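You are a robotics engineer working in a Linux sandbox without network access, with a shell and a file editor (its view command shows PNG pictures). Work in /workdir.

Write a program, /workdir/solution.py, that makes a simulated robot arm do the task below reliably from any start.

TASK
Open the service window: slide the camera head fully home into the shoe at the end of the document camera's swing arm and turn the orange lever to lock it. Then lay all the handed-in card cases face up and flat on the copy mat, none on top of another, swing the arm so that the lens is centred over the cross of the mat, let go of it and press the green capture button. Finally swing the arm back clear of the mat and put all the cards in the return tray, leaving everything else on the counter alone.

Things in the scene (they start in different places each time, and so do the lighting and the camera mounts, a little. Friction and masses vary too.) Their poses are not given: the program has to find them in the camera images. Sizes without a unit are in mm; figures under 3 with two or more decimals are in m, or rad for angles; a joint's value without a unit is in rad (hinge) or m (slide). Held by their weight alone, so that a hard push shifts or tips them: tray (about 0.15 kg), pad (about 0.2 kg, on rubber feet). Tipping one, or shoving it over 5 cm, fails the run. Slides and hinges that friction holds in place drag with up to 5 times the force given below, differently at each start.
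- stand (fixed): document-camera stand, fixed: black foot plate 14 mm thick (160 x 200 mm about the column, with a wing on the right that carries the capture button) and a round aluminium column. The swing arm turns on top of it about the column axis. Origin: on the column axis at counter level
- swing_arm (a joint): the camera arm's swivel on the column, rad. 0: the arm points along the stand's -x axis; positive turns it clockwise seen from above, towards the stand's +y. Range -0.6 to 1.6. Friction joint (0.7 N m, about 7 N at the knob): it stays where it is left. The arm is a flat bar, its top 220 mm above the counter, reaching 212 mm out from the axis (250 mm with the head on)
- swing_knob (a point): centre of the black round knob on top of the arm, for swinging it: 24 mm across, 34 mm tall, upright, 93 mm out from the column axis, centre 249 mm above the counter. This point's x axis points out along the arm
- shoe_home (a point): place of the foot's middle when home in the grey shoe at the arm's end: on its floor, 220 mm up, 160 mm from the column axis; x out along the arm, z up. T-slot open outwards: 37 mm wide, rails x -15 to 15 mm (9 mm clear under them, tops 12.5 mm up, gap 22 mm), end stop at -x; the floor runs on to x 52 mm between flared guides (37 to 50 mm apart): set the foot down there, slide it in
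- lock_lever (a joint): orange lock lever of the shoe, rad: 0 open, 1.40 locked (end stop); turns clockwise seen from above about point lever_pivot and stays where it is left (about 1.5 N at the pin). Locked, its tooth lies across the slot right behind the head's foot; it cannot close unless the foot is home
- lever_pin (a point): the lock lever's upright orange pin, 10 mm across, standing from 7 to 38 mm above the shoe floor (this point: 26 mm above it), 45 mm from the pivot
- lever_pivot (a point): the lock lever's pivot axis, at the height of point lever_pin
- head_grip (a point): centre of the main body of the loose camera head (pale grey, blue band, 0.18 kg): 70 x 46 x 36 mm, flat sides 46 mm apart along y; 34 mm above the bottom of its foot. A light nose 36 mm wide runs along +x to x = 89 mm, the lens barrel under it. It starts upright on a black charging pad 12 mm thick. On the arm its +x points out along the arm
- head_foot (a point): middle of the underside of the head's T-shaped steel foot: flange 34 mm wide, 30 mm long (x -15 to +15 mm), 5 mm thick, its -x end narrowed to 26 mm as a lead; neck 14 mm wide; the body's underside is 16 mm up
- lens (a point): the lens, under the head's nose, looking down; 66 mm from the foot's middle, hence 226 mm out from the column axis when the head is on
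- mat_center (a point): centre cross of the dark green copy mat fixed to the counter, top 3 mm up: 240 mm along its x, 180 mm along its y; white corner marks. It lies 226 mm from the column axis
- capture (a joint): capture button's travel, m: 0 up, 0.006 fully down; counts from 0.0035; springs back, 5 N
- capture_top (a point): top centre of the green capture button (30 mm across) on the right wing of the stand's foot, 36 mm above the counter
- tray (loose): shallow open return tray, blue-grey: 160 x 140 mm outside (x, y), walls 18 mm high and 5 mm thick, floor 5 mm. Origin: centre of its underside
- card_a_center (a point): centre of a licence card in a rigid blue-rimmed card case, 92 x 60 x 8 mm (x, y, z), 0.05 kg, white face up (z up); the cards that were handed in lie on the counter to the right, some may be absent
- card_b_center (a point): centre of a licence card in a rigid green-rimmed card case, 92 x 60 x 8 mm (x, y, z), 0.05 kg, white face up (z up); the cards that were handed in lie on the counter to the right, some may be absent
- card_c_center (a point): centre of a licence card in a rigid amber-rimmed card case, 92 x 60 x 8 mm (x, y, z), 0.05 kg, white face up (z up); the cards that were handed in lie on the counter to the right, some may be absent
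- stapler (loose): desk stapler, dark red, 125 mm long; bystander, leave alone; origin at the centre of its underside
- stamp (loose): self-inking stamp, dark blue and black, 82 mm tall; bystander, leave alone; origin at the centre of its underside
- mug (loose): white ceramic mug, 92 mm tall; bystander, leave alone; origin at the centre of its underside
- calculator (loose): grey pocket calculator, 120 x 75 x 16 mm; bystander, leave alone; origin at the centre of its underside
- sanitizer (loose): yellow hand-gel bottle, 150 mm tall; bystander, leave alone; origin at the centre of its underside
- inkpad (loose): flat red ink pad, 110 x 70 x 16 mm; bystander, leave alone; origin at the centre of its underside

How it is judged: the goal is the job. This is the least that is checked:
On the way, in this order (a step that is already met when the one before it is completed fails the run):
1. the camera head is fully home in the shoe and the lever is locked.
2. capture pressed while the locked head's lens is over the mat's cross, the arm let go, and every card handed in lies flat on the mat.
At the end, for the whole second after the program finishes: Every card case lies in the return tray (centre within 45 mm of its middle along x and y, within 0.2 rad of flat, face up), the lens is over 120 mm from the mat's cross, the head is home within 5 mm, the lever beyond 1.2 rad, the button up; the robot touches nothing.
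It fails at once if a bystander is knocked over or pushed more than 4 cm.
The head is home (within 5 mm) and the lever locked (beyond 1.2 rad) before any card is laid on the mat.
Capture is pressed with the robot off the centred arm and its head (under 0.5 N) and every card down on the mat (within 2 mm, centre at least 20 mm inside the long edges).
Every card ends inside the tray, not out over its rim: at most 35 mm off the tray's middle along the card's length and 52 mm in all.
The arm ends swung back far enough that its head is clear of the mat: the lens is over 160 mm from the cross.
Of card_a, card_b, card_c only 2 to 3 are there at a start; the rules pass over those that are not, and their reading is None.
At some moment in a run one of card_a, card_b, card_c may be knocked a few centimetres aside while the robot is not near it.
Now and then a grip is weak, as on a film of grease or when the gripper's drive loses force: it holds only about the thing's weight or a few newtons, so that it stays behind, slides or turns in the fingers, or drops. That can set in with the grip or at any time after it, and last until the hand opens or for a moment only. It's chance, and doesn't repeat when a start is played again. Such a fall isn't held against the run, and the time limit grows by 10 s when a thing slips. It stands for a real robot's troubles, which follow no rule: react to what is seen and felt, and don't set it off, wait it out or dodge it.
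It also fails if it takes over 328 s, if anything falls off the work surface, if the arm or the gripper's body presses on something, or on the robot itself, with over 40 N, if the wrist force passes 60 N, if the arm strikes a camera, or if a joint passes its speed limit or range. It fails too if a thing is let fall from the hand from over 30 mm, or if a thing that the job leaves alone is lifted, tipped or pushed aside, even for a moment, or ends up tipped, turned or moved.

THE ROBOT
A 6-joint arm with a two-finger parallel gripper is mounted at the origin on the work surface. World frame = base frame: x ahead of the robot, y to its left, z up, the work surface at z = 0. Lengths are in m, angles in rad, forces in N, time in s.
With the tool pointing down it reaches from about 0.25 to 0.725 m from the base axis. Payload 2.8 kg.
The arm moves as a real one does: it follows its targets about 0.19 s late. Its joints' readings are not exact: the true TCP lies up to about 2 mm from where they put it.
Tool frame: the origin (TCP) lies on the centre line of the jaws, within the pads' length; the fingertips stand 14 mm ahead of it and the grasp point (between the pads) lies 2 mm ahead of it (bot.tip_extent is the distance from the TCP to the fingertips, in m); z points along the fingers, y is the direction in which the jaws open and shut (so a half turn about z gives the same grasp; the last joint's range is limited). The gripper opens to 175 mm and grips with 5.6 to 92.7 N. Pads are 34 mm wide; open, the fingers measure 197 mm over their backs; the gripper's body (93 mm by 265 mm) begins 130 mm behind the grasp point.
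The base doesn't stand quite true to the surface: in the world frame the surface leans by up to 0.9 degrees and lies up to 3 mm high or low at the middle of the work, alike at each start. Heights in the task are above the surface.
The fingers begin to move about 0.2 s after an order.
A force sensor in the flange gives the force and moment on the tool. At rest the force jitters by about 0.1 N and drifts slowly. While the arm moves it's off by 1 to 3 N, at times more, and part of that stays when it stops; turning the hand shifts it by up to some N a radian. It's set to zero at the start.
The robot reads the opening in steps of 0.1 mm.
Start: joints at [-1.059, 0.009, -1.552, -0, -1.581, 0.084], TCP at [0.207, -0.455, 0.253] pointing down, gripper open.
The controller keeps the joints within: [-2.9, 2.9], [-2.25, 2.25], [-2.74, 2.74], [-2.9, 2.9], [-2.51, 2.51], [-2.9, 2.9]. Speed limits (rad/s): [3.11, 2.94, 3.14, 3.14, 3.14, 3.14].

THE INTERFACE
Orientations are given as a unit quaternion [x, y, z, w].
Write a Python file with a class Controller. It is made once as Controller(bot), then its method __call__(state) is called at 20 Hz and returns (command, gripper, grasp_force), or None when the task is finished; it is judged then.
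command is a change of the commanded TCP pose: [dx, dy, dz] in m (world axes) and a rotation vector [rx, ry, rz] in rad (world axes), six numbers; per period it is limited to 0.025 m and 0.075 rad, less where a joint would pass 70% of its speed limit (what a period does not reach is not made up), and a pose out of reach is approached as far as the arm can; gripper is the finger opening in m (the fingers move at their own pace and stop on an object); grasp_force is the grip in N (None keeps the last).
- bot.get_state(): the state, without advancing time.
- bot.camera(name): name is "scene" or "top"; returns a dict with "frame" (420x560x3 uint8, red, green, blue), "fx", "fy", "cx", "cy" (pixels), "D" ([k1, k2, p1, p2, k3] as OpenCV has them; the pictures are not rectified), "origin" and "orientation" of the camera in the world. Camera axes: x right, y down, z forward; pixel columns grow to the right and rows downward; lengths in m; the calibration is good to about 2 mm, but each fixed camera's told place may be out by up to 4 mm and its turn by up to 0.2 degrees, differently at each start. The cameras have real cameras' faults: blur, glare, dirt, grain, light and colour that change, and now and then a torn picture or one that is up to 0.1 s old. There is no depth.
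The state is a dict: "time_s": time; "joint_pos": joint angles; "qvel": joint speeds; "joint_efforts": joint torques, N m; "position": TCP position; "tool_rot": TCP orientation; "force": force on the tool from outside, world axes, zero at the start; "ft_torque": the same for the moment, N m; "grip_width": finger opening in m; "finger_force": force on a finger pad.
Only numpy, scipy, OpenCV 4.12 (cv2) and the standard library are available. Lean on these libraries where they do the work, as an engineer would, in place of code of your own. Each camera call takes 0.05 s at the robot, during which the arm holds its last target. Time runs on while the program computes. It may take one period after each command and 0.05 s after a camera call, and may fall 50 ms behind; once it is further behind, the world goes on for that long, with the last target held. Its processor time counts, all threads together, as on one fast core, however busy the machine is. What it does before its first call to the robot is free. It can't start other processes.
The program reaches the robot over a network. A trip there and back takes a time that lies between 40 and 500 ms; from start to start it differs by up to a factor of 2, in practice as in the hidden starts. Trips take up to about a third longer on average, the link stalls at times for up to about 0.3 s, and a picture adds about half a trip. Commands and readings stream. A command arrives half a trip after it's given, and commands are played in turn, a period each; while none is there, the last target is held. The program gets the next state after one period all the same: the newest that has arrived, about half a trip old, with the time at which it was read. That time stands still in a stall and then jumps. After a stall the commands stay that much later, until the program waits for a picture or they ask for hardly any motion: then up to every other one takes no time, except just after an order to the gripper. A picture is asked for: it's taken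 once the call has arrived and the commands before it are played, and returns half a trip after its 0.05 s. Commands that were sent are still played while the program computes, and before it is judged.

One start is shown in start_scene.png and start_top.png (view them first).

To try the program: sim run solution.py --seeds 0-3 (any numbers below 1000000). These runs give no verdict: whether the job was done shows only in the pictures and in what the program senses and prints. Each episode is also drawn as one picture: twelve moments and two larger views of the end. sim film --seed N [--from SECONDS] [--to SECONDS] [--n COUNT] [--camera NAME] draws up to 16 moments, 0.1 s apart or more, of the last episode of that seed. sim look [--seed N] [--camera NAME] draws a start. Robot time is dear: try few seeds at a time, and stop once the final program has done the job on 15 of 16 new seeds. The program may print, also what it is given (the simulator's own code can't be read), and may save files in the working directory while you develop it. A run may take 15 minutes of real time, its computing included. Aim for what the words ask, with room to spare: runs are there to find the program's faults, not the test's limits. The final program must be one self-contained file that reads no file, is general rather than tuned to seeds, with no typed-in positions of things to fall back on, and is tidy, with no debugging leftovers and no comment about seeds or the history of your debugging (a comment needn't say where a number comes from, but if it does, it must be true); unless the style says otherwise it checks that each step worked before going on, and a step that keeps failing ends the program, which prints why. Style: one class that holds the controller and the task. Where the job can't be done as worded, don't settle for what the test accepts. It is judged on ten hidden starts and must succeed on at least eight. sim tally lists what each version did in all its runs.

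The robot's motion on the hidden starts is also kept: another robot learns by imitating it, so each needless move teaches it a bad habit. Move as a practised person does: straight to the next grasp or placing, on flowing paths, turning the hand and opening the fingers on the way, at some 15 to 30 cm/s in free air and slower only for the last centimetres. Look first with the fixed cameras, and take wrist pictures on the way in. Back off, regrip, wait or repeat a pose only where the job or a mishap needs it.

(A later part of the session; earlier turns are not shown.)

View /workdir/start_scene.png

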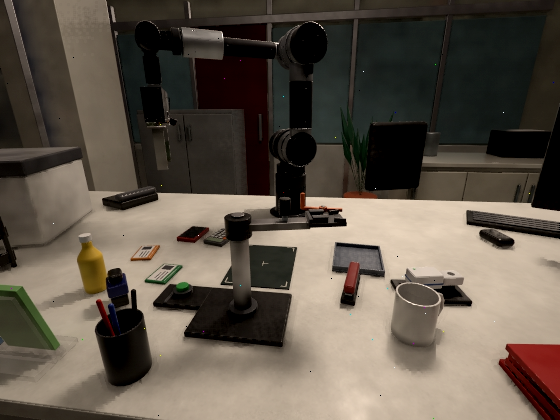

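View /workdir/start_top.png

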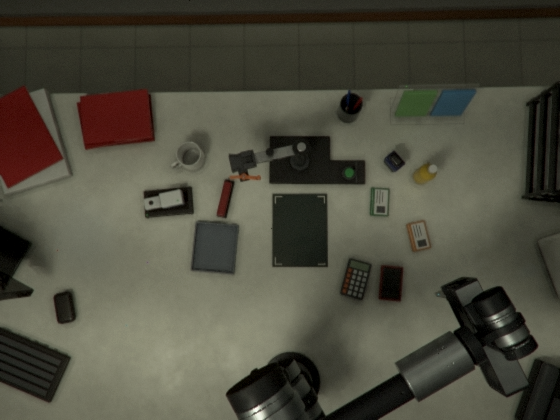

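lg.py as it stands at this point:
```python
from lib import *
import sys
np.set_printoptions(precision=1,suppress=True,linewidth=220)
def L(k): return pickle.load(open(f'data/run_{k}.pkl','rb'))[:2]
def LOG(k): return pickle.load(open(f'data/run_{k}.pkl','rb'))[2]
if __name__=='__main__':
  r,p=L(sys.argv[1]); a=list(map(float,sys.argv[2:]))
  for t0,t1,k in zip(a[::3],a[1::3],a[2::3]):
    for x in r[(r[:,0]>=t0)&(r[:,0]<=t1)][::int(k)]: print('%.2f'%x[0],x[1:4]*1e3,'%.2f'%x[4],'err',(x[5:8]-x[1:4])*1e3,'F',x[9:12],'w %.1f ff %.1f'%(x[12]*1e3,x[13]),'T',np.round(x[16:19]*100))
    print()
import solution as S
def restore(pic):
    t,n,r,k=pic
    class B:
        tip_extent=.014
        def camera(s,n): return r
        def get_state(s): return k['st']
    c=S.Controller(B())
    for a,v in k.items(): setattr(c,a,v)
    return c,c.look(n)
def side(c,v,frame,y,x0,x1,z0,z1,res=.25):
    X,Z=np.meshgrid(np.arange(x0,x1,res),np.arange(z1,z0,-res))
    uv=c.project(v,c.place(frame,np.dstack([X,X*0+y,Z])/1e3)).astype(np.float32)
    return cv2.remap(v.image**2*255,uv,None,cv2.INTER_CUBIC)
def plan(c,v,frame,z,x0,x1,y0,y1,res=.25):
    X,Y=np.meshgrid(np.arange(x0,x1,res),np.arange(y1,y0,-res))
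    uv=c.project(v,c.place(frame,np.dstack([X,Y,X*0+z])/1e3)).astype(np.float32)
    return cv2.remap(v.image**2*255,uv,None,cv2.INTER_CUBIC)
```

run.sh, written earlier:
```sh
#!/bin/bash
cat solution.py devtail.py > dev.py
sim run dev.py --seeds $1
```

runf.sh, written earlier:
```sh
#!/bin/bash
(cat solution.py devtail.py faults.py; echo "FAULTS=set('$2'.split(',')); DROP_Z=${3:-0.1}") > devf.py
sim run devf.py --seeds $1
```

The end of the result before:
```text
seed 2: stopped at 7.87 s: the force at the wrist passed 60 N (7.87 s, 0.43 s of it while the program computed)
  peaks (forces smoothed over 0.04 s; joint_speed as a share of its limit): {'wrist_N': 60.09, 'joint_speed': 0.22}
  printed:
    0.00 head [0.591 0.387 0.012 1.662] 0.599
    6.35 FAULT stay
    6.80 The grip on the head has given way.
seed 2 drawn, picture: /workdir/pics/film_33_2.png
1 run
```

```bash
cd /workdir && cat -n solution.py | sed -n 1,560p
```

```bash
cd /workdir && cat faults.py runf.sh run.sh devtail.py ed.py lg.py; python3 lg.py 389718 6.0 8 1
```

```text
     1	"""Opens the service window: mounts the camera head, captures the cards and returns them.
     2	
     3	Poses are (x, y, z, yaw) in the counter's frame, which has z = 0 on the counter's surface.
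     4	The hand always points down; at yaw 0 its jaws open along y. The task is a generator that
     5	yields once per control period, with the wanted hand pose in self.target.
     6	"""
     7	from itertools import product
     8	from types import SimpleNamespace
     9	
    10	import cv2
    11	import numpy as np
    12	from scipy.ndimage import map_coordinates
    13	from scipy.optimize import least_squares, minimize
    14	from scipy.spatial.transform import Rotation
    15	
    16	MM = 1e-3
    17	PERIOD = 0.05
    18	TRIES = 4
    19	
    20	# The counter's surface in the robot's frame, measured by touching it.
    21	COUNTER_LEAN = Rotation.from_rotvec([0.00316, 0.00492, 0.0])
    22	COUNTER_ORIGIN = np.array([0.0, 0.0, 2.08 * MM])
    23	POINT_DOWN = Rotation.from_euler("x", np.pi)
    24	
    25	# Solid parts in mm: boxes (x0, x1, y0, y1, z0, z1, tone) and upright cylinders
    26	# (x, y, radius, z0, z1, tone). The tone says how a part's outline stands out in a picture.
    27	DARK, EITHER, LIGHT, UNSEEN = -1, 0, 1, None
    28	STAND = ((-74, 84, -99, 99, 0, 13, DARK), (-74, 4, -214, -99, 0, 13, DARK),
    29	         (0, 0, 19, 14, 190, UNSEEN), (0, 0, 27, 190, 232, DARK), (0, 0, 13, 236, 236, LIGHT),
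    30	         (-40, -160, 15, 14, 36, UNSEEN))
    31	ARM = ((27, 138, -15, 15, 206, 220, EITHER), (138, 212, -25, 25, 214, 230, DARK),
    32	       (166, 193, 25, 59, 214, 226, UNSEEN), (93, 0, 12, 232, 266, DARK))
    33	LEVER = ((-40, 45, -4, 4, 227, 232, UNSEEN), (45, 0, 5, 227, 258, UNSEEN))
    34	HEAD = ((-35, 35, -23, 23, 17, 52, UNSEEN), (35, 89, -18, 18, 24, 43, UNSEEN),
    35	        (-35, 35, -23, 23, 52, 52, LIGHT), (35, 89, -18, 18, 43, 43, LIGHT),
    36	        (66, 0, 7, 44, 44, DARK), (66, 0, 14, 4, 24, DARK))
    37	BANDED_HEAD = HEAD + ((-35, 35, -24, -23.5, 28, 32, DARK), (-35, 35, 23.5, 24, 28, 32, DARK))
    38	MAT = ((-120, 120, -90, 90, 0, 3, DARK),)
    39	TRAY = ((-80, 80, -70, 70, 0, 18, DARK), (-75, 75, -65, 65, 18, 18, UNSEEN))
    40	CARD = ((-46, 46, -30, 30, 0, 8, UNSEEN), (-30, 30, -10, 10, 8, 8, UNSEEN))
    41	BOTTLE = ((0, 0, 32, 0, 125, UNSEEN), (0, 0, 18, 125, 150, UNSEEN))
    42	HAND = ((-32, 30, 90, 131.5, 145, 248, DARK), (-32, 30, -132, -90, 145, 248, DARK),
    43	        (-32, 30, -90, 90, 145, 248, UNSEEN))
    44	HAND_ROOM = ((-64, 33, -133, 133, 128, 250, UNSEEN),)
    45	FOREARM = ((0, 290, -30, 30, -30, 30, UNSEEN), (290, 440, -47, 47, -47, 47, UNSEEN),
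    46	           (440, 545, -70, 80, -110, 50, UNSEEN))
    47	
    48	# Top views in mm: rectangles (x0, x1, y0, y1, brightness), painted in turn over the first.
    49	STAND_LOOK = ((-90, 100, -230, 115, 1), (-75, 85, -100, 100, 0), (-75, 5, -215, 0, 0))
    50	MAT_LOOK = ((-135, 135, -105, 105, 1), (-120, 120, -90, 90, 0))
    51	TRAY_LOOK = ((-95, 95, -85, 85, 1), (-80, 80, -70, 70, 0))
    52	HEAD_LOOKS = [((-47, 80, -35, 35, ground), (-35, 35, -23, 23, 1), (35, 80, -18, 18, 1), (58, 70, -6, 6, 0))
    53	              for ground in (0, 0.8)]     # on its black pad, and on the pale counter
    54	CARD_LOOK = ((-45, 45, -29, 29, 0.1), (-42, 42, -26, 18, 1), (-42, 42, 22, 26, 0.35),
    55	             (-35, -14, -18, 9, 0.1), (-3, 34, 8.5, 10.5, 0.3), (-5, 37, -0.5, 1.5, 0.3),
    56	             (-1, 32, -9.5, -7.5, 0.3))
    57	CARD_MATCH = {"top": 0.72, "scene": 0.6}
    58	
    59	# Places on the stand and on the swing arm (x out along the arm), and other sizes, in m.
    60	BUTTON = np.array([-40, -160, 36]) * MM
    61	KNOB = np.array([93, 0, 250]) * MM
    62	SHOE = np.array([160, 0, 220]) * MM
    63	PIVOT = np.array([180, 46, 255]) * MM
    64	SHOE_MOUTH, HEAD_GRIP, HEAD_WIDTH, KNOB_WIDTH = 50 * MM, 35 * MM, 46 * MM, 24 * MM
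    65	LENS_RADIUS, PIN_RADIUS, PIN_WIDTH = 226 * MM, 45 * MM, 10 * MM
    66	PAD_TOP, MAT_TOP, TRAY_FLOOR, CARD_THICK = 12 * MM, 3 * MM, 5 * MM, 8 * MM
    67	MAT_SLOTS = ((-0.058, 0.045), (0.048, 0.042), (-0.058, -0.045), (0.048, -0.042))
    68	LEVER_OPEN, LEVER_TRAVEL, ARM_PARKED = np.radians(160), 1.40, 1.3
    69	BUTTON_YAW = np.radians(-65)    # fits the hand's body between the column and the locked lever
    70	LENS_TOLERANCE = 5 * MM
    71	
    72	# The robot.
    73	REACH, SHOULDER_HEIGHT, UPPER_ARM = 0.725, 0.255, 0.355
    74	SIDE_STIFFNESS = 4000.0     # N/m at the fingers
    75	CRUISE, ACCEL, LONGEST_STEP = 0.28, 0.8, 0.02
    76	TURN_RADIUS = 0.22          # a radian of the hand's turn takes as long as this much travel
    77	
    78	
    79	class Controller:
    80	    def __init__(self, bot):
    81	        self.bot = bot
    82	        self.tip = bot.tip_extent
    83	        self.camera_fix = {"top": np.zeros(6), "scene": np.zeros(6)}
    84	        self.target = self.sent = self.opening = None
    85	        self.grip_force = 20.0
    86	        self.rise = 0.0             # how far the hand must go straight up before it is free
    87	        self.head_out = None        # how far the head sits short of home, once it is in the shoe
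    88	        self.lever = 0.0
    89	        self.cards = []             # in the order they came to rest, so later ones may cover earlier
    90	        self.steps = self.task()
    91	
    92	    def __call__(self, state):
    93	        self.sense(state)
    94	        if self.target is None:
    95	            self.target, self.opening = self.pose.copy(), self.width
    96	            self.sent = state["position"], Rotation.from_quat(state["tool_rot"])
    97	        try:
    98	            next(self.steps)
    99	        except StopIteration:
   100	            return None
   101	        except RuntimeError as reason:
   102	            print(f"Stopped: {reason}.")
   103	            return None
   104	        step = COUNTER_LEAN.apply(self.target[:3]) + COUNTER_ORIGIN - self.sent[0]
   105	        step *= min(1, LONGEST_STEP / (np.linalg.norm(step) + 1e-9))
   106	        turn = COUNTER_LEAN * Rotation.from_euler("z", self.target[3]) * POINT_DOWN
   107	        command = np.r_[step, (turn * self.sent[1].inv()).as_rotvec()]
   108	        self.sent = self.sent[0] + step, turn
   109	        return command, self.opening, self.grip_force
   110	
   111	    def sense(self, state):
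   112	        self.joints, self.force = state["joint_pos"], np.array(state["force"])
   113	        self.width, self.squeeze = state["grip_width"], state["finger_force"]
   114	        x_axis = (COUNTER_LEAN.inv() * Rotation.from_quat(state["tool_rot"])).apply([1, 0, 0])
   115	        near = self.joints[0] - self.joints[5]
   116	        self.pose = np.r_[COUNTER_LEAN.inv().apply(state["position"] - COUNTER_ORIGIN),
   117	                          near + self.wrap(np.arctan2(x_axis[1], x_axis[0]) - near)]
   118	
   119	    # ---------------------------------------------------------------- the task
   120	
   121	    def task(self):
   122	        self.survey()
   123	        yield from self.install_head()
   124	        yield from self.capture()
   125	        yield from self.return_cards()
   126	        print("Done: the cards are captured and lie in the tray.")
   127	
   128	    def install_head(self):
   129	        for _ in range(TRIES):
   130	            yield from self.mount_head()
   131	            yield from self.lock_lever()
   132	            yield from self.approach(self.next_card(self.on_mat))
   133	            view = self.inspect_arm([self.look("top")])
   134	            self.lever = max(np.arange(0, 1.5, 0.025), key=lambda turned: self.orange(view, turned, self.arm))
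   135	            print("lever seen", self.lever)
   136	            if self.lever > 1.3 and self.head_home():
   137	                return
   138	            print(f"The lever stands at {self.lever:.2f} rad, the head {self.head_out / MM:.0f} mm out.")
   139	        raise RuntimeError("the head will not lock in the shoe")
   140	
   141	    def capture(self):
   142	        """Lays out the cards, captures them under the centred lens and swings the arm back."""
   143	        centred = self.bearing(self.mat)
   144	        button = self.hand_pose(self.from_frame(self.stand, BUTTON + [0, 0, self.tip]) + [0, 0, 0, BUTTON_YAW])
   145	        for _ in range(2 * TRIES):
   146	            if self.next_card(self.on_mat):
   147	                yield from self.park_arm()
   148	                yield from self.move_cards(self.on_mat, self.mat_places)
   149	            if abs(self.arm - centred) * LENS_RADIUS > LENS_TOLERANCE:
   150	                yield from self.swing_arm(centred)
   151	            if not self.next_card(self.on_mat):
   152	                yield from self.travel(button + [0, 0, 0.012, 0], above=0.02, opening=0.0, arrive=0.04)
   153	                self.rise = 0.02
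   154	                self.inspect_arm([self.check_cards("scene"), self.check_cards("top")])
   155	                print("lens", (self.arm - centred) * LENS_RADIUS / MM)
   156	            if self.next_card(self.on_mat):
   157	                print("A card has left its place on the mat.")
   158	            elif abs(self.arm - centred) * LENS_RADIUS > LENS_TOLERANCE:
   159	                print("The lens is off the cross.")
   160	            elif (yield from self.press_button(button)):
   161	                seen = self.check_cards("scene").cards + self.check_cards("top").cards
   162	                yield from self.park_arm()
   163	                if all(card.number in seen or self.on_mat(card) for card in self.cards):
   164	                    return
   165	                print("A card may have been off the mat at the capture.")
   166	        raise RuntimeError("the cards could not be captured")
   167	
   168	    def park_arm(self):
   169	        parked = self.stand[3] + np.pi - ARM_PARKED
   170	        if self.arm > parked + 0.3:
   171	            yield from self.swing_arm(parked)
   172	
   173	    def return_cards(self):
   174	        for _ in range(TRIES):
   175	            yield from self.move_cards(self.in_tray, self.tray_places)
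   176	            yield from self.stand_back(self.tray)
   177	            self.check_cards("top")
   178	            if not self.next_card(self.in_tray):
   179	                return
   180	        raise RuntimeError("the cards do not stay in the tray")
   181	
   182	    # ---------------------------------------------------------------- head and lever
   183	
   184	    def head_home(self):
   185	        return self.head_out is not None and self.head_out < 0.003
   186	
   187	    def mount_head(self):
   188	        for attempt in range(2 * TRIES):
   189	            if self.head_home():
   190	                return
   191	            head = self.head if self.head_out is None else self.seated_head()
   192	            grasp = self.hand_pose(head + [0, 0, HEAD_GRIP, 0])
   193	            yield from self.travel(grasp, above=0.035, opening=HEAD_WIDTH + 0.024)
   194	            held = yield from self.grip(HEAD_WIDTH, 20)
   195	            self.rise = 0.025
   196	            if held and self.head_out is None:
   197	                held = yield from self.bring_to_shoe(grasp, grasp[3] - head[3], doubt=attempt < 2)
   198	            if held:
   199	                yield from self.slide_home()
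   200	            else:
   201	                self.head_out = None
   202	            if self.head_out is None and self.holds(HEAD_WIDTH):
   203	                yield from self.put_head_back(grasp)
   204	            yield from self.release(max(self.width, HEAD_WIDTH) + 0.016)
   205	            self.rise = np.clip(0.09 - self.target[2], 0.035 * (self.head_out is not None), 0.035)
   206	            if self.head_out is None:
   207	                yield from self.find_head_again()
   208	        raise RuntimeError("the head will not go into the shoe")
   209	
   210	    def bring_to_shoe(self, grasp, twist, doubt):
   211	        """Carries the head to the shoe's mouth and sets its foot down there. False if that fails."""
   212	        mouth = self.on_arm(SHOE + [SHOE_MOUTH, 0, HEAD_GRIP])
   213	        hover = mouth + [0, 0, 0.016, twist]
   214	        if not (yield from self.travel(hover, holding=HEAD_WIDTH)):
   215	            print("The grip on the head has given way.")
   216	            yield from self.settle(0.004)
   217	            return False
   218	        yield from self.settle(0.004)
   219	        (along, up, tipped), share = self.head_in_hand(twist)
   220	        print("in hand", along / MM, up / MM, tipped, share)
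   221	        if share < 0.5 and not doubt:
   222	            along = up = 0.0
   223	        elif share < 0.5 or abs(tipped) > 0.06 or np.hypot(along, up) > 0.012:
   224	            print("The head has shifted in the fingers.")
   225	            return False
   226	        mouth = self.from_frame(mouth, [-along, 0, -up]) + [0, 0, 0, twist]
   227	        yield from self.shift(mouth + [0, 0, 0.003, 0], arrive=0.01)
   228	        touched = yield from self.push([0, 0, -1], 0.010, 0.007, limit=2.5)
   229	        print("floor", touched, (self.pose - mouth) / MM)
   230	        self.target[2] = self.pose[2] + MM
   231	        if not self.holds(HEAD_WIDTH):
   232	            return False
   233	        if touched or self.squeeze < 0.4 * self.grip_force:     # a weak grip passes on no touch
   234	            self.head_out = SHOE_MOUTH
   235	        return self.head_out is not None
   236	
   237	    def slide_home(self):
   238	        """Slides the head in up to the end stop, then sees how far from home it is."""
   239	        start = self.target.copy()
   240	        yield from self.wait(0.15)
   241	        stopped = yield from self.push(-self.heading(self.arm), self.head_out + 0.008, 0.012, limit=7,
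   242	                                       brisk=self.head_out - 0.002, yielding=True)
   243	        self.target[:2] = self.pose[:2]
   244	        felt = max(0.0, self.head_out - np.linalg.norm((self.pose - start)[:2]))
   245	        print("home", stopped, felt / MM, self.to_frame(self.on_arm(SHOE), self.pose[:3]) / MM)
   246	        yield
   247	        at_stop = stopped and felt < 0.005
   248	        self.head_out = self.inspect_shoe([0.0] if at_stop else np.arange(0, 0.05, 0.008))
   249	        if self.head_out is None and self.holds(HEAD_WIDTH):
   250	            self.head_out = 0.0 if at_stop else felt
   251	        if self.head_out is not None and self.head_out > 0.04:      # too far out to stand by itself
   252	            self.head_out = None
   253	        if not self.head_home():
   254	            print("The head did not slide home.")
   255	
   256	    def put_head_back(self, grasp):
   257	        """Stands the head where it was taken from, gripping so lightly that it settles level."""
   258	        self.rise = 0.016 * (self.target[2] > SHOE[2])
   259	        if (yield from self.travel(grasp + [0, 0, 0.032, 0], holding=HEAD_WIDTH, weak_ok=True)):
< truncated lines 260-310 >
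...if not (yield from self.grip(KNOB_WIDTH, 30, "top")):
   311	                print("The knob is not in the hand.")
   312	                yield from self.release(self.width + 0.024)
   313	                yield from self.stand_back(self.stand)
   314	                self.inspect_arm([self.look("top")])
   315	                continue
   316	            print("knob", self.force - rest, self.to_frame(self.on_arm(KNOB), self.pose[:3]) / MM)
   317	            yield from self.turn_knob(goal, rest)
   318	            spread = max(0.0, self.width - KNOB_WIDTH) / 2
   319	            self.arm = self.bearing(self.pose) - np.sign(goal - self.arm) * spread / KNOB[0]
   320	            print("swung", self.arm - goal, self.force - rest)
   321	            self.target[:2] = self.pose[:2]
   322	            yield from self.release(self.width + 0.022, "top")
   323	            if abs(self.arm - goal) < 0.03:
   324	                return
   325	            print("The knob slipped.")
   326	        raise RuntimeError("the arm will not swing")
   327	
   328	    def turn_knob(self, goal, rest):
   329	        """Leads the held knob round the column, giving way along the arm."""
   330	        start, yaw, radius, lead = self.arm, self.target[3], KNOB[0], 0.0
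   331	        arc = self.timed(self.curve([np.zeros(4), [KNOB[0] * (goal - start), 0, 0, 0]], []), 0.09, 0.2)[:, 0] / KNOB[0]
   332	        for step, turned in enumerate(np.r_[arc, np.full(40, arc[-1])]):
   333	            now, load = self.bearing(self.pose), self.force - rest
   334	            radius += 0.02 * MM * load @ self.heading(now)
   335	            if step < len(arc):
   336	                bend = -load @ self.heading(now + np.pi / 2) / SIDE_STIFFNESS / KNOB[0]
   337	                lead += 0.2 * (bend * step / len(arc) - lead)
   338	            elif (goal - now) * np.sign(arc[-1]) < 0.003:
   339	                return
   340	            elif step > len(arc) + 4:
   341	                lead += 0.15 * (goal - now) + 0.001 * np.sign(arc[-1])
   342	            self.target = np.r_[(self.stand[:3] + radius * self.heading(start + turned + lead))[:2], KNOB[2], yaw + turned]
   343	            yield
   344	            if self.width > KNOB_WIDTH + 0.006 or np.linalg.norm(load) > 48:
   345	                yield from self.wait(0.4)
   346	                return
   347	
   348	    def press_button(self, top):
   349	        rest = self.force
   350	        yield from self.shift(top - [0, 0, 0.0052, 0], speed=0.04, leave=0.04)
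   351	        for step in range(24):
   352	            depth, load = top[2] - self.pose[2], (self.force - rest)[2]
   353	            if depth > 0.0047 or load > 10:
   354	                break
   355	            self.target[2] -= 0.0002 * (step > 3)
   356	            yield
   357	        print("button", depth / MM, load)
   358	        self.rise = 0.03
   359	        return depth > 0.004 and load > 1.5
   360	
   361	    # ---------------------------------------------------------------- cards
   362	
   363	    @staticmethod
   364	    def overlap(pose, other):
   365	        first, second = ((tuple(p[:2] / MM), (88, 56), np.degrees(p[3])) for p in (pose, other))
   366	        return cv2.rotatedRectangleIntersection(first, second)[0] != cv2.INTERSECT_NONE
   367	
   368	    def carries(self, lower, pose):
   369	        """Whether a card at the pose has its middle well over the lower one, so that it lies flat."""
   370	        return bool((np.abs(self.to_frame(lower, pose[:3])[:2]) < [0.041, 0.025]).all())
   371	
   372	    def beneath(self, card):
   373	        return [other for other in self.cards[:self.cards.index(card)] if self.overlap(card.pose, other.pose)]
   374	
   375	    def within(self, pose, frame, half_x, half_y):
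   376	        corners = self.place(pose, np.c_[self.prism(CARD[0])[0], np.zeros(4)])
   377	        return bool((np.abs(self.to_frame(frame, corners)[:, :2]) < [half_x, half_y]).all())
   378	
   379	    def on_mat(self, card):
   380	        return not card.lost and self.within(card.pose, self.mat, 0.124, 0.094) and not self.beneath(card)
   381	
   382	    def in_tray(self, card):
   383	        walled_in = card.pose[2] < 0.018 and not card.fell
   384	        along = self.to_frame(card.pose, self.tray[:3])[0]
   385	        return (self.within(card.pose, self.tray, *((0.081, 0.071) if walled_in else (0.074, 0.064)))
   386	                and abs(along) < 0.033 and np.abs(self.to_frame(self.tray, card.pose[:3])[:2]).max() < 0.042
   387	                and all(self.in_tray(other) and self.carries(other.pose, card.pose) for other in self.beneath(card)))
   388	
   389	    def blocks_tray(self, card):
   390	        return np.linalg.norm((card.pose - self.tray)[:2]) < 0.11 and not self.in_tray(card)
   391	
   392	    def floor(self, points):
   393	        """The height of the highest of counter, mat and tray floor under the points."""
   394	        return max([0.0] + [z for frame, half, z in ((self.mat, (0.123, 0.093), MAT_TOP), (self.tray, (0.08, 0.07), TRAY_FLOOR))
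   395	                            if (np.abs(self.to_frame(frame, points)[:, :2]) < half).all(1).any()])
   396	
   397	    def next_card(self, placed):
   398	        """The card to move next: a lost one, one on top of another, or else the nearest."""
   399	        waiting = [card for card in self.cards if card.lost or not placed(card)]
   400	        return min(waiting, default=None, key=lambda card: (
   401	            not card.lost, -len(self.beneath(card)), not self.blocks_tray(card),
   402	            np.linalg.norm((card.pose - self.mat)[:2] + [0.1, 0])))
   403	
   404	    def mat_places(self):
   405	        grid = sorted(product(np.linspace(-0.066, 0.066, 7), np.linspace(-0.052, 0.052, 5)), key=lambda p: -np.hypot(*p))
   406	        places = [self.from_frame(self.mat, [x, y, MAT_TOP]) + [0, 0, 0, turn]
   407	                  for turn in (0, np.pi / 2) for x, y in list(MAT_SLOTS) + grid]
   408	        return [pose for pose in places if self.within(pose, self.mat, 0.115, 0.085)]
   409	
   410	    def tray_places(self):
   411	        """On the stack, as near the tray's middle as it will carry; on the mat while the tray is blocked."""
   412	        if any(self.blocks_tray(card) for card in self.cards):
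   413	            return self.mat_places()
   414	        middle = self.from_frame(self.tray, [0, 0, TRAY_FLOOR])
   415	        for card in filter(self.in_tray, self.cards):
   416	            offset = self.to_frame(card.pose, middle[:3])[:2].clip([-0.028, -0.014], [0.028, 0.014])
   417	            middle[:3] = self.place(card.pose, [*offset, CARD_THICK])
   418	        return [middle + [0, 0, lift, turn] for lift, turn in ((0, 0), (0, np.pi / 2), (0.006, 0))]
   419	
   420	    def room(self, hands, parts, without=None):
   421	        """How much room the hand and the given parts have at each pose, at most 8 mm."""
   422	        hands = np.atleast_2d(hands)
   423	        bodies = [(CARD, card.pose) for card in self.cards if card is not without] + [(TRAY, self.tray)]
   424	        points = np.vstack([self.cloud(bodies + self.fixtures() + self.bottles), self.clutter])
   425	        points = points[(points[:, 2] > hands[:, 2].min() - self.tip - MM)
   426	                        & (np.linalg.norm(points[:, :2] - hands[:, :2].mean(0), axis=1) < 0.3)]
   427	        return self.gaps(hands, HAND_ROOM + parts, points).clip(max=0.008)
   428	
   429	    def plan_grasp(self, card):
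   430	        """Across the card's middle if there is room, else off the middle or end to end."""
   431	        across = [(0.060, 0, (x, 0, 0)) for x in (0, 0.012, -0.012, 0.022, -0.022)]
   432	        lengthwise = [(0.092, np.pi / 2, (0, y, 0)) for y in (0, 0.01, -0.01)]
   433	        best = None
   434	        for play, (width, turn, offset) in product((0.010, 0.006), across + lengthwise):
   435	            hand = self.hand_pose(self.from_frame(card.pose, offset) + [0, 0, 0, turn])
   436	            fingers = self.fingers(width + 2 * play, width)
   437	            hand[2] = max(card.pose[2], self.floor(self.cloud([(fingers, hand)], 0.02))) + self.tip + 0.0015
   438	            room = self.room(hand, fingers, without=card)[0]
   439	            if best is None or room > best.room + MM:
   440	                best = SimpleNamespace(hand=hand, width=width, opening=width + 2 * play, room=room)
   441	            if room > 0.006:
   442	                break
   443	        return best
   444	
   445	    def plan_release(self, card, grasp, places):
   446	        """The first of the places with room for the card and the fingers: (hand pose, card pose)."""
   447	        offset, twist = self.to_frame(grasp.hand, card.pose[:3]), card.pose[3] - grasp.hand[3]
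   448	        hands = np.array([self.hand_pose(place - [0, 0, 0, twist]) for place in places])
   449	        hands[:, :2] -= [(self.axes(hand) @ offset)[:2] for hand in hands]
   450	        hands[:, 2] += self.tip + 0.002
   451	        length, width = 152 - grasp.width / MM, grasp.width / MM
   452	        x = offset[0] / MM
   453	        parts = self.fingers(grasp.width + 0.014, 0) + ((x - length / 2, x + length / 2, -width / 2, width / 2, -16, 0, UNSEEN),)
   454	        room = self.room(hands, parts)
   455	        best = np.argmax(room > min(0.007, room.max() - MM))
   456	        place = np.r_[places[best][:2], 0, hands[best, 3] + twist]
   457	        place[2] = max([self.floor(place[None, :3])] + [c.pose[2] + CARD_THICK for c in self.cards if self.overlap(place, c.pose)])
   458	        hands[best, 2] = max(hands[best, 2], place[2] + self.tip + 0.002)
   459	        return hands[best], place
   460	
   461	    def approach(self, card):
   462	        grasp = self.plan_grasp(card)
   463	        hover = grasp.hand + [0, 0, 0.04, 0]
   464	        if np.linalg.norm(hover - self.target) > 0.004 or abs(self.opening - grasp.opening) > MM:
   465	            yield from self.travel(hover, opening=grasp.opening, arrive=0.07)
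   466	            self.rise = 0.0
   467	        return grasp
   468	
   469	    def move_cards(self, placed, places):
   470	        for _ in range(3 * TRIES + 2):
   471	            card = self.next_card(placed)
   472	            if not card:
   473	                return
   474	            if card.lost:
   475	                yield from self.find_card_again(card)
   476	                continue
   477	            grasp = yield from self.approach(card)
   478	            if not self.check_cards("scene").moved:
   479	                yield from self.move_card(card, grasp, places)
   480	        raise RuntimeError("the cards keep slipping")
   481	
   482	    def move_card(self, card, grasp, places):
   483	        if grasp.room > 0.004 and not card.fell:
   484	            yield from self.shift(grasp.hand, leave=0.07)
   485	        else:
   486	            print("Little room beside the card: feeling the way down.")
   487	            yield from self.shift(grasp.hand + [0, 0, 0.02, 0], leave=0.07)
   488	            yield from self.settle()
   489	            if (yield from self.push([0, 0, -1], 0.02, 0.006, limit=2.5)):
   490	                self.target[2] = self.pose[2] + MM
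   491	        self.cards.remove(card)
   492	        self.rise = 0.018
   493	        held = yield from self.grip(grasp.width, 20, "top")
   494	        print("card grip", (self.pose - grasp.hand) / MM, self.width, grasp.room)
   495	        if held:
   496	            hand, place = self.plan_release(card, grasp, places())
   497	            held = yield from self.travel(hand, above=0.02, holding=grasp.width, weak_ok=True)
   498	        if held:
   499	            yield from self.settle(0.004, holding=grasp.width)
   500	        self.cards.append(card)
   501	        card.seen, card.fell = set(), False
   502	        if held and self.holds(grasp.width):
   503	            card.pose, self.rise = place, 0.018
   504	            yield from self.release(grasp.width + 0.014, "top")
   505	            return
   506	        print("The card slipped out of the hand.", self.pose, self.target)
   507	        fall = self.pose[:2]
   508	        self.opening = grasp.opening
   509	        self.target = np.r_[self.target[:2], max(self.target[2], self.pose[2] + 0.008), self.target[3]]
   510	        yield from self.shift(np.r_[self.target[:2], max(self.target[2], grasp.hand[2] + 0.04), self.target[3]])
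   511	        yield from self.settle(0.01)
   512	        self.rise = 0.0
   513	        score, pose, share = self.align_card(self.look("scene"), card.pose)
   514	        print("stayed?", score, share, (pose - card.pose) / MM)
   515	        if score > CARD_MATCH["scene"] and share > 0.5 and np.linalg.norm((pose - card.pose)[:2]) < 0.008:
   516	            card.pose = pose
   517	        else:
   518	            card.pose, card.lost, card.fell = np.r_[fall, card.pose[2:]], True, True
   519	
   520	    def find_card_again(self, card):
   521	        for aside in (0.0, 0.8, -0.8):
   522	            yield from self.stand_back(card.pose, aside)
   523	            if self.relocate(card, self.look("top", 3), 0.3):
   524	                outline = ((-46, 46, -30, 30, -self.tip / MM, 20, UNSEEN),)
   525	                card.fell &= self.room(card.pose + [0, 0, self.tip + 0.002, 0], outline, without=card)[0] < 0.002
   526	                self.check_cards("top")
   527	                return
   528	        raise RuntimeError("a card is not to be seen face up")
   529	
   530	    # ---------------------------------------------------------------- geometry
   531	
   532	    @staticmethod
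   533	    def wrap(angle, period=2 * np.pi):
   534	        return (angle + period / 2) % period - period / 2
   535	
   536	    @staticmethod
   537	    def heading(angle):
   538	        return np.array([np.cos(angle), np.sin(angle), 0.0])
   539	
   540	    @staticmethod
   541	    def axes(pose):
   542	        """Rotation matrix of a pose; a fifth and a sixth number are its pitch and roll."""
   543	        c, s = np.cos(pose[3]), np.sin(pose[3])
   544	        level = np.array([[c, -s, 0], [s, c, 0], [0, 0, 1]])
   545	        return level if len(pose) == 4 else level @ cv2.Rodrigues(np.array([pose[5], pose[4], 0.0]))[0]
   546	
   547	    def place(self, frame, points):
   548	        return np.asarray(points) @ self.axes(frame).T + frame[:3]
   549	
   550	    def from_frame(self, frame, point):
   551	        return np.r_[self.place(frame, point), frame[3]]
   552	
   553	    def to_frame(self, frame, points):
   554	        return (points - frame[:3]) @ self.axes(frame)
   555	
   556	    def on_arm(self, point, angle=None):
   557	        return self.from_frame(np.r_[self.stand[:3], self.arm if angle is None else angle], point)
   558	
   559	    def bearing(self, pose):
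   560	        """The angle at which the swing arm points at a place."""
```

```text

_Dev = Controller
class Controller(_Dev):
    """Injects faults: FAULTS is a set of names."""
    def __init__(s, bot):
        super().__init__(bot); s.done = set(); s.fake = None; s.z0 = None; s.where = ''
    def __call__(s, st):
        st = dict(st)
        if s.fake == 'stay':
            if st['position'][2] < s.z0 + .031 and s.opening < .04: st['grip_width'] = .046; st['finger_force'] = 2.
            else: s.fake = None
        r = super().__call__(st)
        if r is None: return r
        c, g, f = r
        held = abs(st['grip_width'] - .046) < .002 and g == 0
        if 'stay' in FAULTS - s.done and held and st['finger_force'] > 15:
            s.done.add('stay'); s.fake = 'stay'; s.z0 = st['position'][2]; print('FAULT stay')
        if s.fake == 'stay' and g == 0: g = .049
        if 'drop' in FAULTS - s.done and held and st['position'][2] > DROP_Z:
            s.done.add('drop'); s.until = st['time_s'] + .2; print('FAULT drop')
        if 'carddrop' in FAULTS - s.done and g == 0 and abs(st['grip_width'] - .06) < .002 and st['position'][1] > .10 and s.target[2] > .04:
            s.done.add('carddrop'); s.until = st['time_s'] + .15; print('FAULT carddrop')
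        if st['time_s'] < getattr(s, 'until', 0): g = st['grip_width'] + .003
        if 'knob' in FAULTS - s.done and g == 0 and f == 30 and st['position'][2] > .24:
            f = 5.6 
            if st['grip_width'] < .026: s.k = 1
        if getattr(s, 'k', 0) and g > 0: s.done.add('knob')
        return c, g, f
    def turn_knob(s, goal, rest):
        if 'lens' in FAULTS - s.done and goal > 2.6 and ('knob' not in FAULTS or 'knob' in s.done):
            s.done.add('lens'); s.stand = s.stand + [0, .004, 0, 0]; print('FAULT lens')
            yield from super().turn_knob(goal, rest); s.back = True
        else: yield from super().turn_knob(goal, rest)
    def release(s, *a):
        if getattr(s, 'back', False): s.stand = s.stand - [0, .004, 0, 0]; s.back = False
        yield from super().release(*a)
    def slide_home(s):
        if 'short' in FAULTS - s.done:
            s.done.add('short'); print('FAULT short'); p = s.push
            s.push = lambda d, dist, *a, **k: p(d, dist - .028, *a, **{**k, 'brisk': .02})
            yield from super().slide_home(); del s.push
        else: yield from super().slide_home()
#!/bin/bash
(cat solution.py devtail.py faults.py; echo "FAULTS=set('$2'.split(',')); DROP_Z=${3:-0.1}") > devf.py
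sim run devf.py --seeds $1
#!/bin/bash
cat solution.py devtail.py > dev.py
sim run dev.py --seeds $1

import pickle as _pk, time as _tm, builtins as _b, os as _os
np.set_printoptions(precision=3, suppress=True, linewidth=200)
_Base = Controller
_T = [0]
_LOG = []
def print(*a):
    _LOG.append('%.2f ' % _T[0] + ' '.join('%.3f' % x if isinstance(x, float) else str(x) for x in a))
    if not str(a[0]).startswith(('  track', 'route', 'card grip', 'survey')): _b.print(_LOG[-1])
class _Bot:
    def __init__(s, bot, c): s.b = bot; s.c = c; s.tip_extent = bot.tip_extent
    def get_state(s): return s.b.get_state()
    def camera(s, n):
        r = s.b.camera(n); c = s.c
        k = __import__('copy').deepcopy({a: v for a, v in vars(c).items() if a in ('stand','mat','arm','tray','head','head_out','lever','cards','camera_fix','target','opening','rise','bottles')}); k['st'] = s.b.get_state()
        c.pics.append((_T[0], n, r, k)); return r
class Controller(_Base):
    def __init__(s, bot):
        s.pics = []; s.rows = []
        super().__init__(_Bot(bot, s))
    def __call__(s, st):
        _T[0] = st['time_s']; t = _tm.process_time()
        try: r = super().__call__(st)
        except Exception:
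            import traceback; _b.print(traceback.format_exc()); r = None
        s.rows.append(np.r_[st['time_s'], s.pose, s.target, s.force, s.width, st['finger_force'], s.opening, _tm.process_time() - t, st['ft_torque'], st['joint_pos']])
        if r is None or np.linalg.norm(s.force) > 35 or len(s.rows) % 400 == 0 and _os.path.exists('data/often'):
            _pk.dump((np.array(s.rows), s.pics, _LOG), open('data/run_%s.pkl' % str(abs(s.pics[0][2]['origin'][0]))[2:8], 'wb'))
        if r is None: _b.print('log', str(abs(s.pics[0][2]['origin'][0]))[2:8])
        return r
def edit(pairs, fn='solution.py'):
    s=open(fn).read()
    for a,b in pairs:
        if isinstance(a,tuple):
            i=s.index(a[0]); j=s.index(a[1],i); s=s[:i]+b+s[j:]
        else:
            assert s.count(a)==1,(s.count(a),a); s=s.replace(a,b)
    open(fn,'w').write(s)
from lib import *
import sys
np.set_printoptions(precision=1,suppress=True,linewidth=220)
def L(k): return pickle.load(open(f'data/run_{k}.pkl','rb'))[:2]
def LOG(k): return pickle.load(open(f'data/run_{k}.pkl','rb'))[2]
if __name__=='__main__':
  r,p=L(sys.argv[1]); a=list(map(float,sys.argv[2:]))
  for t0,t1,k in zip(a[::3],a[1::3],a[2::3]):
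    for x in r[(r[:,0]>=t0)&(r[:,0]<=t1)][::int(k)]: print('%.2f'%x[0],x[1:4]*1e3,'%.2f'%x[4],'err',(x[5:8]-x[1:4])*1e3,'F',x[9:12],'w %.1f ff %.1f'%(x[12]*1e3,x[13]),'T',np.round(x[16:19]*100))
    print()
import solution as S
def restore(pic):
    t,n,r,k=pic
    class B:
        tip_extent=.014
        def camera(s,n): return r
        def get_state(s): return k['st']
    c=S.Controller(B())
    for a,v in k.items(): setattr(c,a,v)
    return c,c.look(n)
def side(c,v,frame,y,x0,x1,z0,z1,res=.25):
    X,Z=np.meshgrid(np.arange(x0,x1,res),np.arange(z1,z0,-res))
    uv=c.project(v,c.place(frame,np.dstack([X,X*0+y,Z])/1e3)).astype(np.float32)
    return cv2.remap(v.image**2*255,uv,None,cv2.INTER_CUBIC)
def plan(c,v,frame,z,x0,x1,y0,y1,res=.25):
    X,Y=np.meshgrid(np.arange(x0,x1,res),np.arange(y1,y0,-res))
    uv=c.project(v,c.place(frame,np.dstack([X,Y,X*0+z])/1e3)).astype(np.float32)
    return cv2.remap(v.image**2*255,uv,None,cv2.INTER_CUBIC)
6.00 [590.9 386.3  53.5] 1.66 err [-0.3  0.9 -6.5] F [-2.4  1.5 -0.3] w 70.0 ff 0.0 T [-2. -2.  2.]
6.04 [590.9 386.3  51.9] 1.66 err [-0.3  0.8 -4.9] F [-2.4  2.1  0.1] w 70.0 ff 0.0 T [-3. -3.  2.]
6.10 [591.  386.4  50.4] 1.66 err [-0.4  0.7 -3.4] F [-2.4  1.9 -0. ] w 70.0 ff 0.0 T [-2. -3.  3.]
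6.15 [591.  386.5  49.5] 1.66 err [-0.4  0.6 -2.5] F [-2.3  2.   0.2] w 70.0 ff 0.0 T [-2. -3.  2.]
6.20 [591.  386.6  49. ] 1.66 err [-0.4  0.5 -2. ] F [-1.9  1.8  0.1] w 69.7 ff 0.0 T [-2. -2.  2.]
6.25 [591.  386.7  48.6] 1.66 err [-0.3  0.4 -1.6] F [-2.1  1.3  0.2] w 63.0 ff 0.0 T [-1. -2.  2.]
6.30 [591.  386.8  48.4] 1.66 err [-0.3  0.3 -1.4] F [-1.8  1.3  0.1] w 52.5 ff 0.0 T [-1. -2.  2.]
6.35 [590.9 386.9  48.3] 1.66 err [-0.3  0.2 -1.3] F [-2.6  0.2  2.6] w 46.0 ff 19.9 T [-30.   3.   3.]
6.40 [590.9 386.9  48.3] 1.66 err [-0.3  0.2  0.1] F [-2.5  0.3  3.2] w 46.0 ff 2.0 T [-29.   1.   1.]
6.45 [590.9 386.9  48.3] 1.66 err [-0.3  0.2  2.7] F [-2.4  0.4  3.2] w 46.0 ff 2.0 T [-29.   3.   2.]
6.50 [590.9 386.9  48.3] 1.66 err [-0.3  0.2  7.6] F [-2.5  0.3  2.8] w 46.0 ff 2.0 T [-28.   4.   2.]
6.55 [590.9 386.9  48.3] 1.66 err [-0.3  0.2 14.6] F [-2.2  0.5  3. ] w 46.0 ff 2.0 T [-28.   3.   2.]
6.60 [590.9 386.9  48.3] 1.66 err [-0.3  0.2 21.4] F [-2.7  0.2  1.7] w 46.0 ff 2.0 T [-13.   6.   5.]
6.65 [590.8 386.9  48.3] 1.66 err [-0.1 -0.2 26.2] F [-1.4  1.5 -0.2] w 46.0 ff 2.0 T [  2. -11.   1.]
6.70 [589.9 386.2  49.1] 1.66 err [ 0.9  0.1 28.5] F [-1.8  1.6 -2.1] w 46.0 ff 2.0 T [-3. -1.  2.]
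6.75 [589.1 385.7  52. ] 1.66 err [ 1.7  0.5 27.1] F [-1.2  1.6 -2.3] w 46.0 ff 2.0 T [ -7. -10.   3.]
6.80 [589.2 385.8  57.1] 1.66 err [ 1.6  0.4 22. ] F [-1.1  1.9 -1.7] w 46.0 ff 2.0 T [-3. -7.  2.]
6.85 [589.8 386.2  63.2] 1.66 err [ 1.  -0.1 15.8] F [-1.9  1.6  0.3] w 46.0 ff 2.0 T [-2. -1.  3.]
6.89 [590.3 386.7  68.2] 1.66 err [ 0.5 -0.5 10.9] F [-1.9  1.5  1.3] w 46.0 ff 2.0 T [-1. -3.  2.]
6.95 [590.8 387.1  73.6] 1.66 err [-0.  -1.   5.5] F [-2.1  1.8  1. ] w 46.0 ff 2.0 T [-0. -4.  2.]
6.99 [591.  387.2  76.1] 1.66 err [-0.2 -0.6  3. ] F [-2.3  1.2  1. ] w 46.0 ff 2.0 T [-0. -3.  3.]
7.05 [590.8 387.1  77.9] 1.66 err [-0.2  0.   1.1] F [-2.5  1.6  0.3] w 46.0 ff 2.0 T [-1. -1.  3.]
7.09 [590.6 387.   78.4] 1.66 err [0.  0.2 0.6] F [-2.5  1.5 -0.2] w 46.0 ff 2.0 T [-2. -2.  2.]
7.14 [590.4 386.8  78.6] 1.66 err [0.3 0.3 0.4] F [-2.   1.7 -0.2] w 46.0 ff 2.0 T [-3.  0.  3.]
7.19 [590.3 386.7  78.9] 1.66 err [0.3 0.4 0.1] F [-2.3  1.6 -0.3] w 46.0 ff 2.0 T [-2. -1.  3.]
7.25 [590.4 386.8  79.2] 1.66 err [ 0.3  0.3 -0.2] F [-2.9  1.6 -0.5] w 46.0 ff 2.0 T [-1. -1.  3.]
7.30 [590.5 386.9  79.5] 1.66 err [ 0.1  0.2 -1.5] F [-2.5  1.7 -0.2] w 49.0 ff 0.0 T [-1. -2.  2.]
7.35 [590.6 387.   79.7] 1.66 err [ 0.   0.2 -2.7] F [-2.8  1.9 -0.3] w 49.0 ff 0.0 T [-1. -2.  3.]
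7.40 [590.7 387.   79.8] 1.66 err [-0.   0.1 -4.7] F [-2.8  1.8 -0.2] w 49.0 ff 0.0 T [-2. -1.  3.]
7.45 [590.7 387.   79.8] 1.66 err [-0.   0.1 -6.7] F [-2.7  1.8 -0.5] w 49.0 ff 0.0 T [-3. -1.  2.]
7.50 [590.7 387.1  79.9] 1.66 err [-0.   0.1 -8.7] F [-2.7  1.7 -0.2] w 49.0 ff 0.0 T [-2. -2.  3.]
7.54 [590.7 387.   79.9] 1.66 err [ -0.    0.1 -10.7] F [-2.7  1.8 -0.5] w 49.0 ff 0.0 T [-2. -1.  3.]
7.60 [590.7 387.1  79.9] 1.66 err [ -0.1   0.1 -12.7] F [-3.1  1.6 -0.1] w 42.1 ff 0.0 T [-4.  4.  3.]
7.65 [591.2 387.4  79.4] 1.66 err [ -0.5  -0.3 -14.2] F [-2.7  1.4  0.4] w 31.4 ff 0.0 T [-2. -2.  3.]
7.70 [591.  387.5  78.1] 1.66 err [ -0.4  -0.4 -14.9] F [-20.6   0.3  32.1] w 19.7 ff 18.1 T [-32. 540.   4.]
7.75 [590.7 387.6  78. ] 1.66 err [ -0.1  -0.5 -16.8] F [-10.7  -1.2  41.1] w 14.9 ff 20.9 T [-65. 258.  15.]
7.80 [590.8 387.7  78. ] 1.66 err [ -0.1  -0.5 -18.7] F [-13.7  -2.   47.4] w 14.9 ff 23.6 T [-121.  356.   15.]
```

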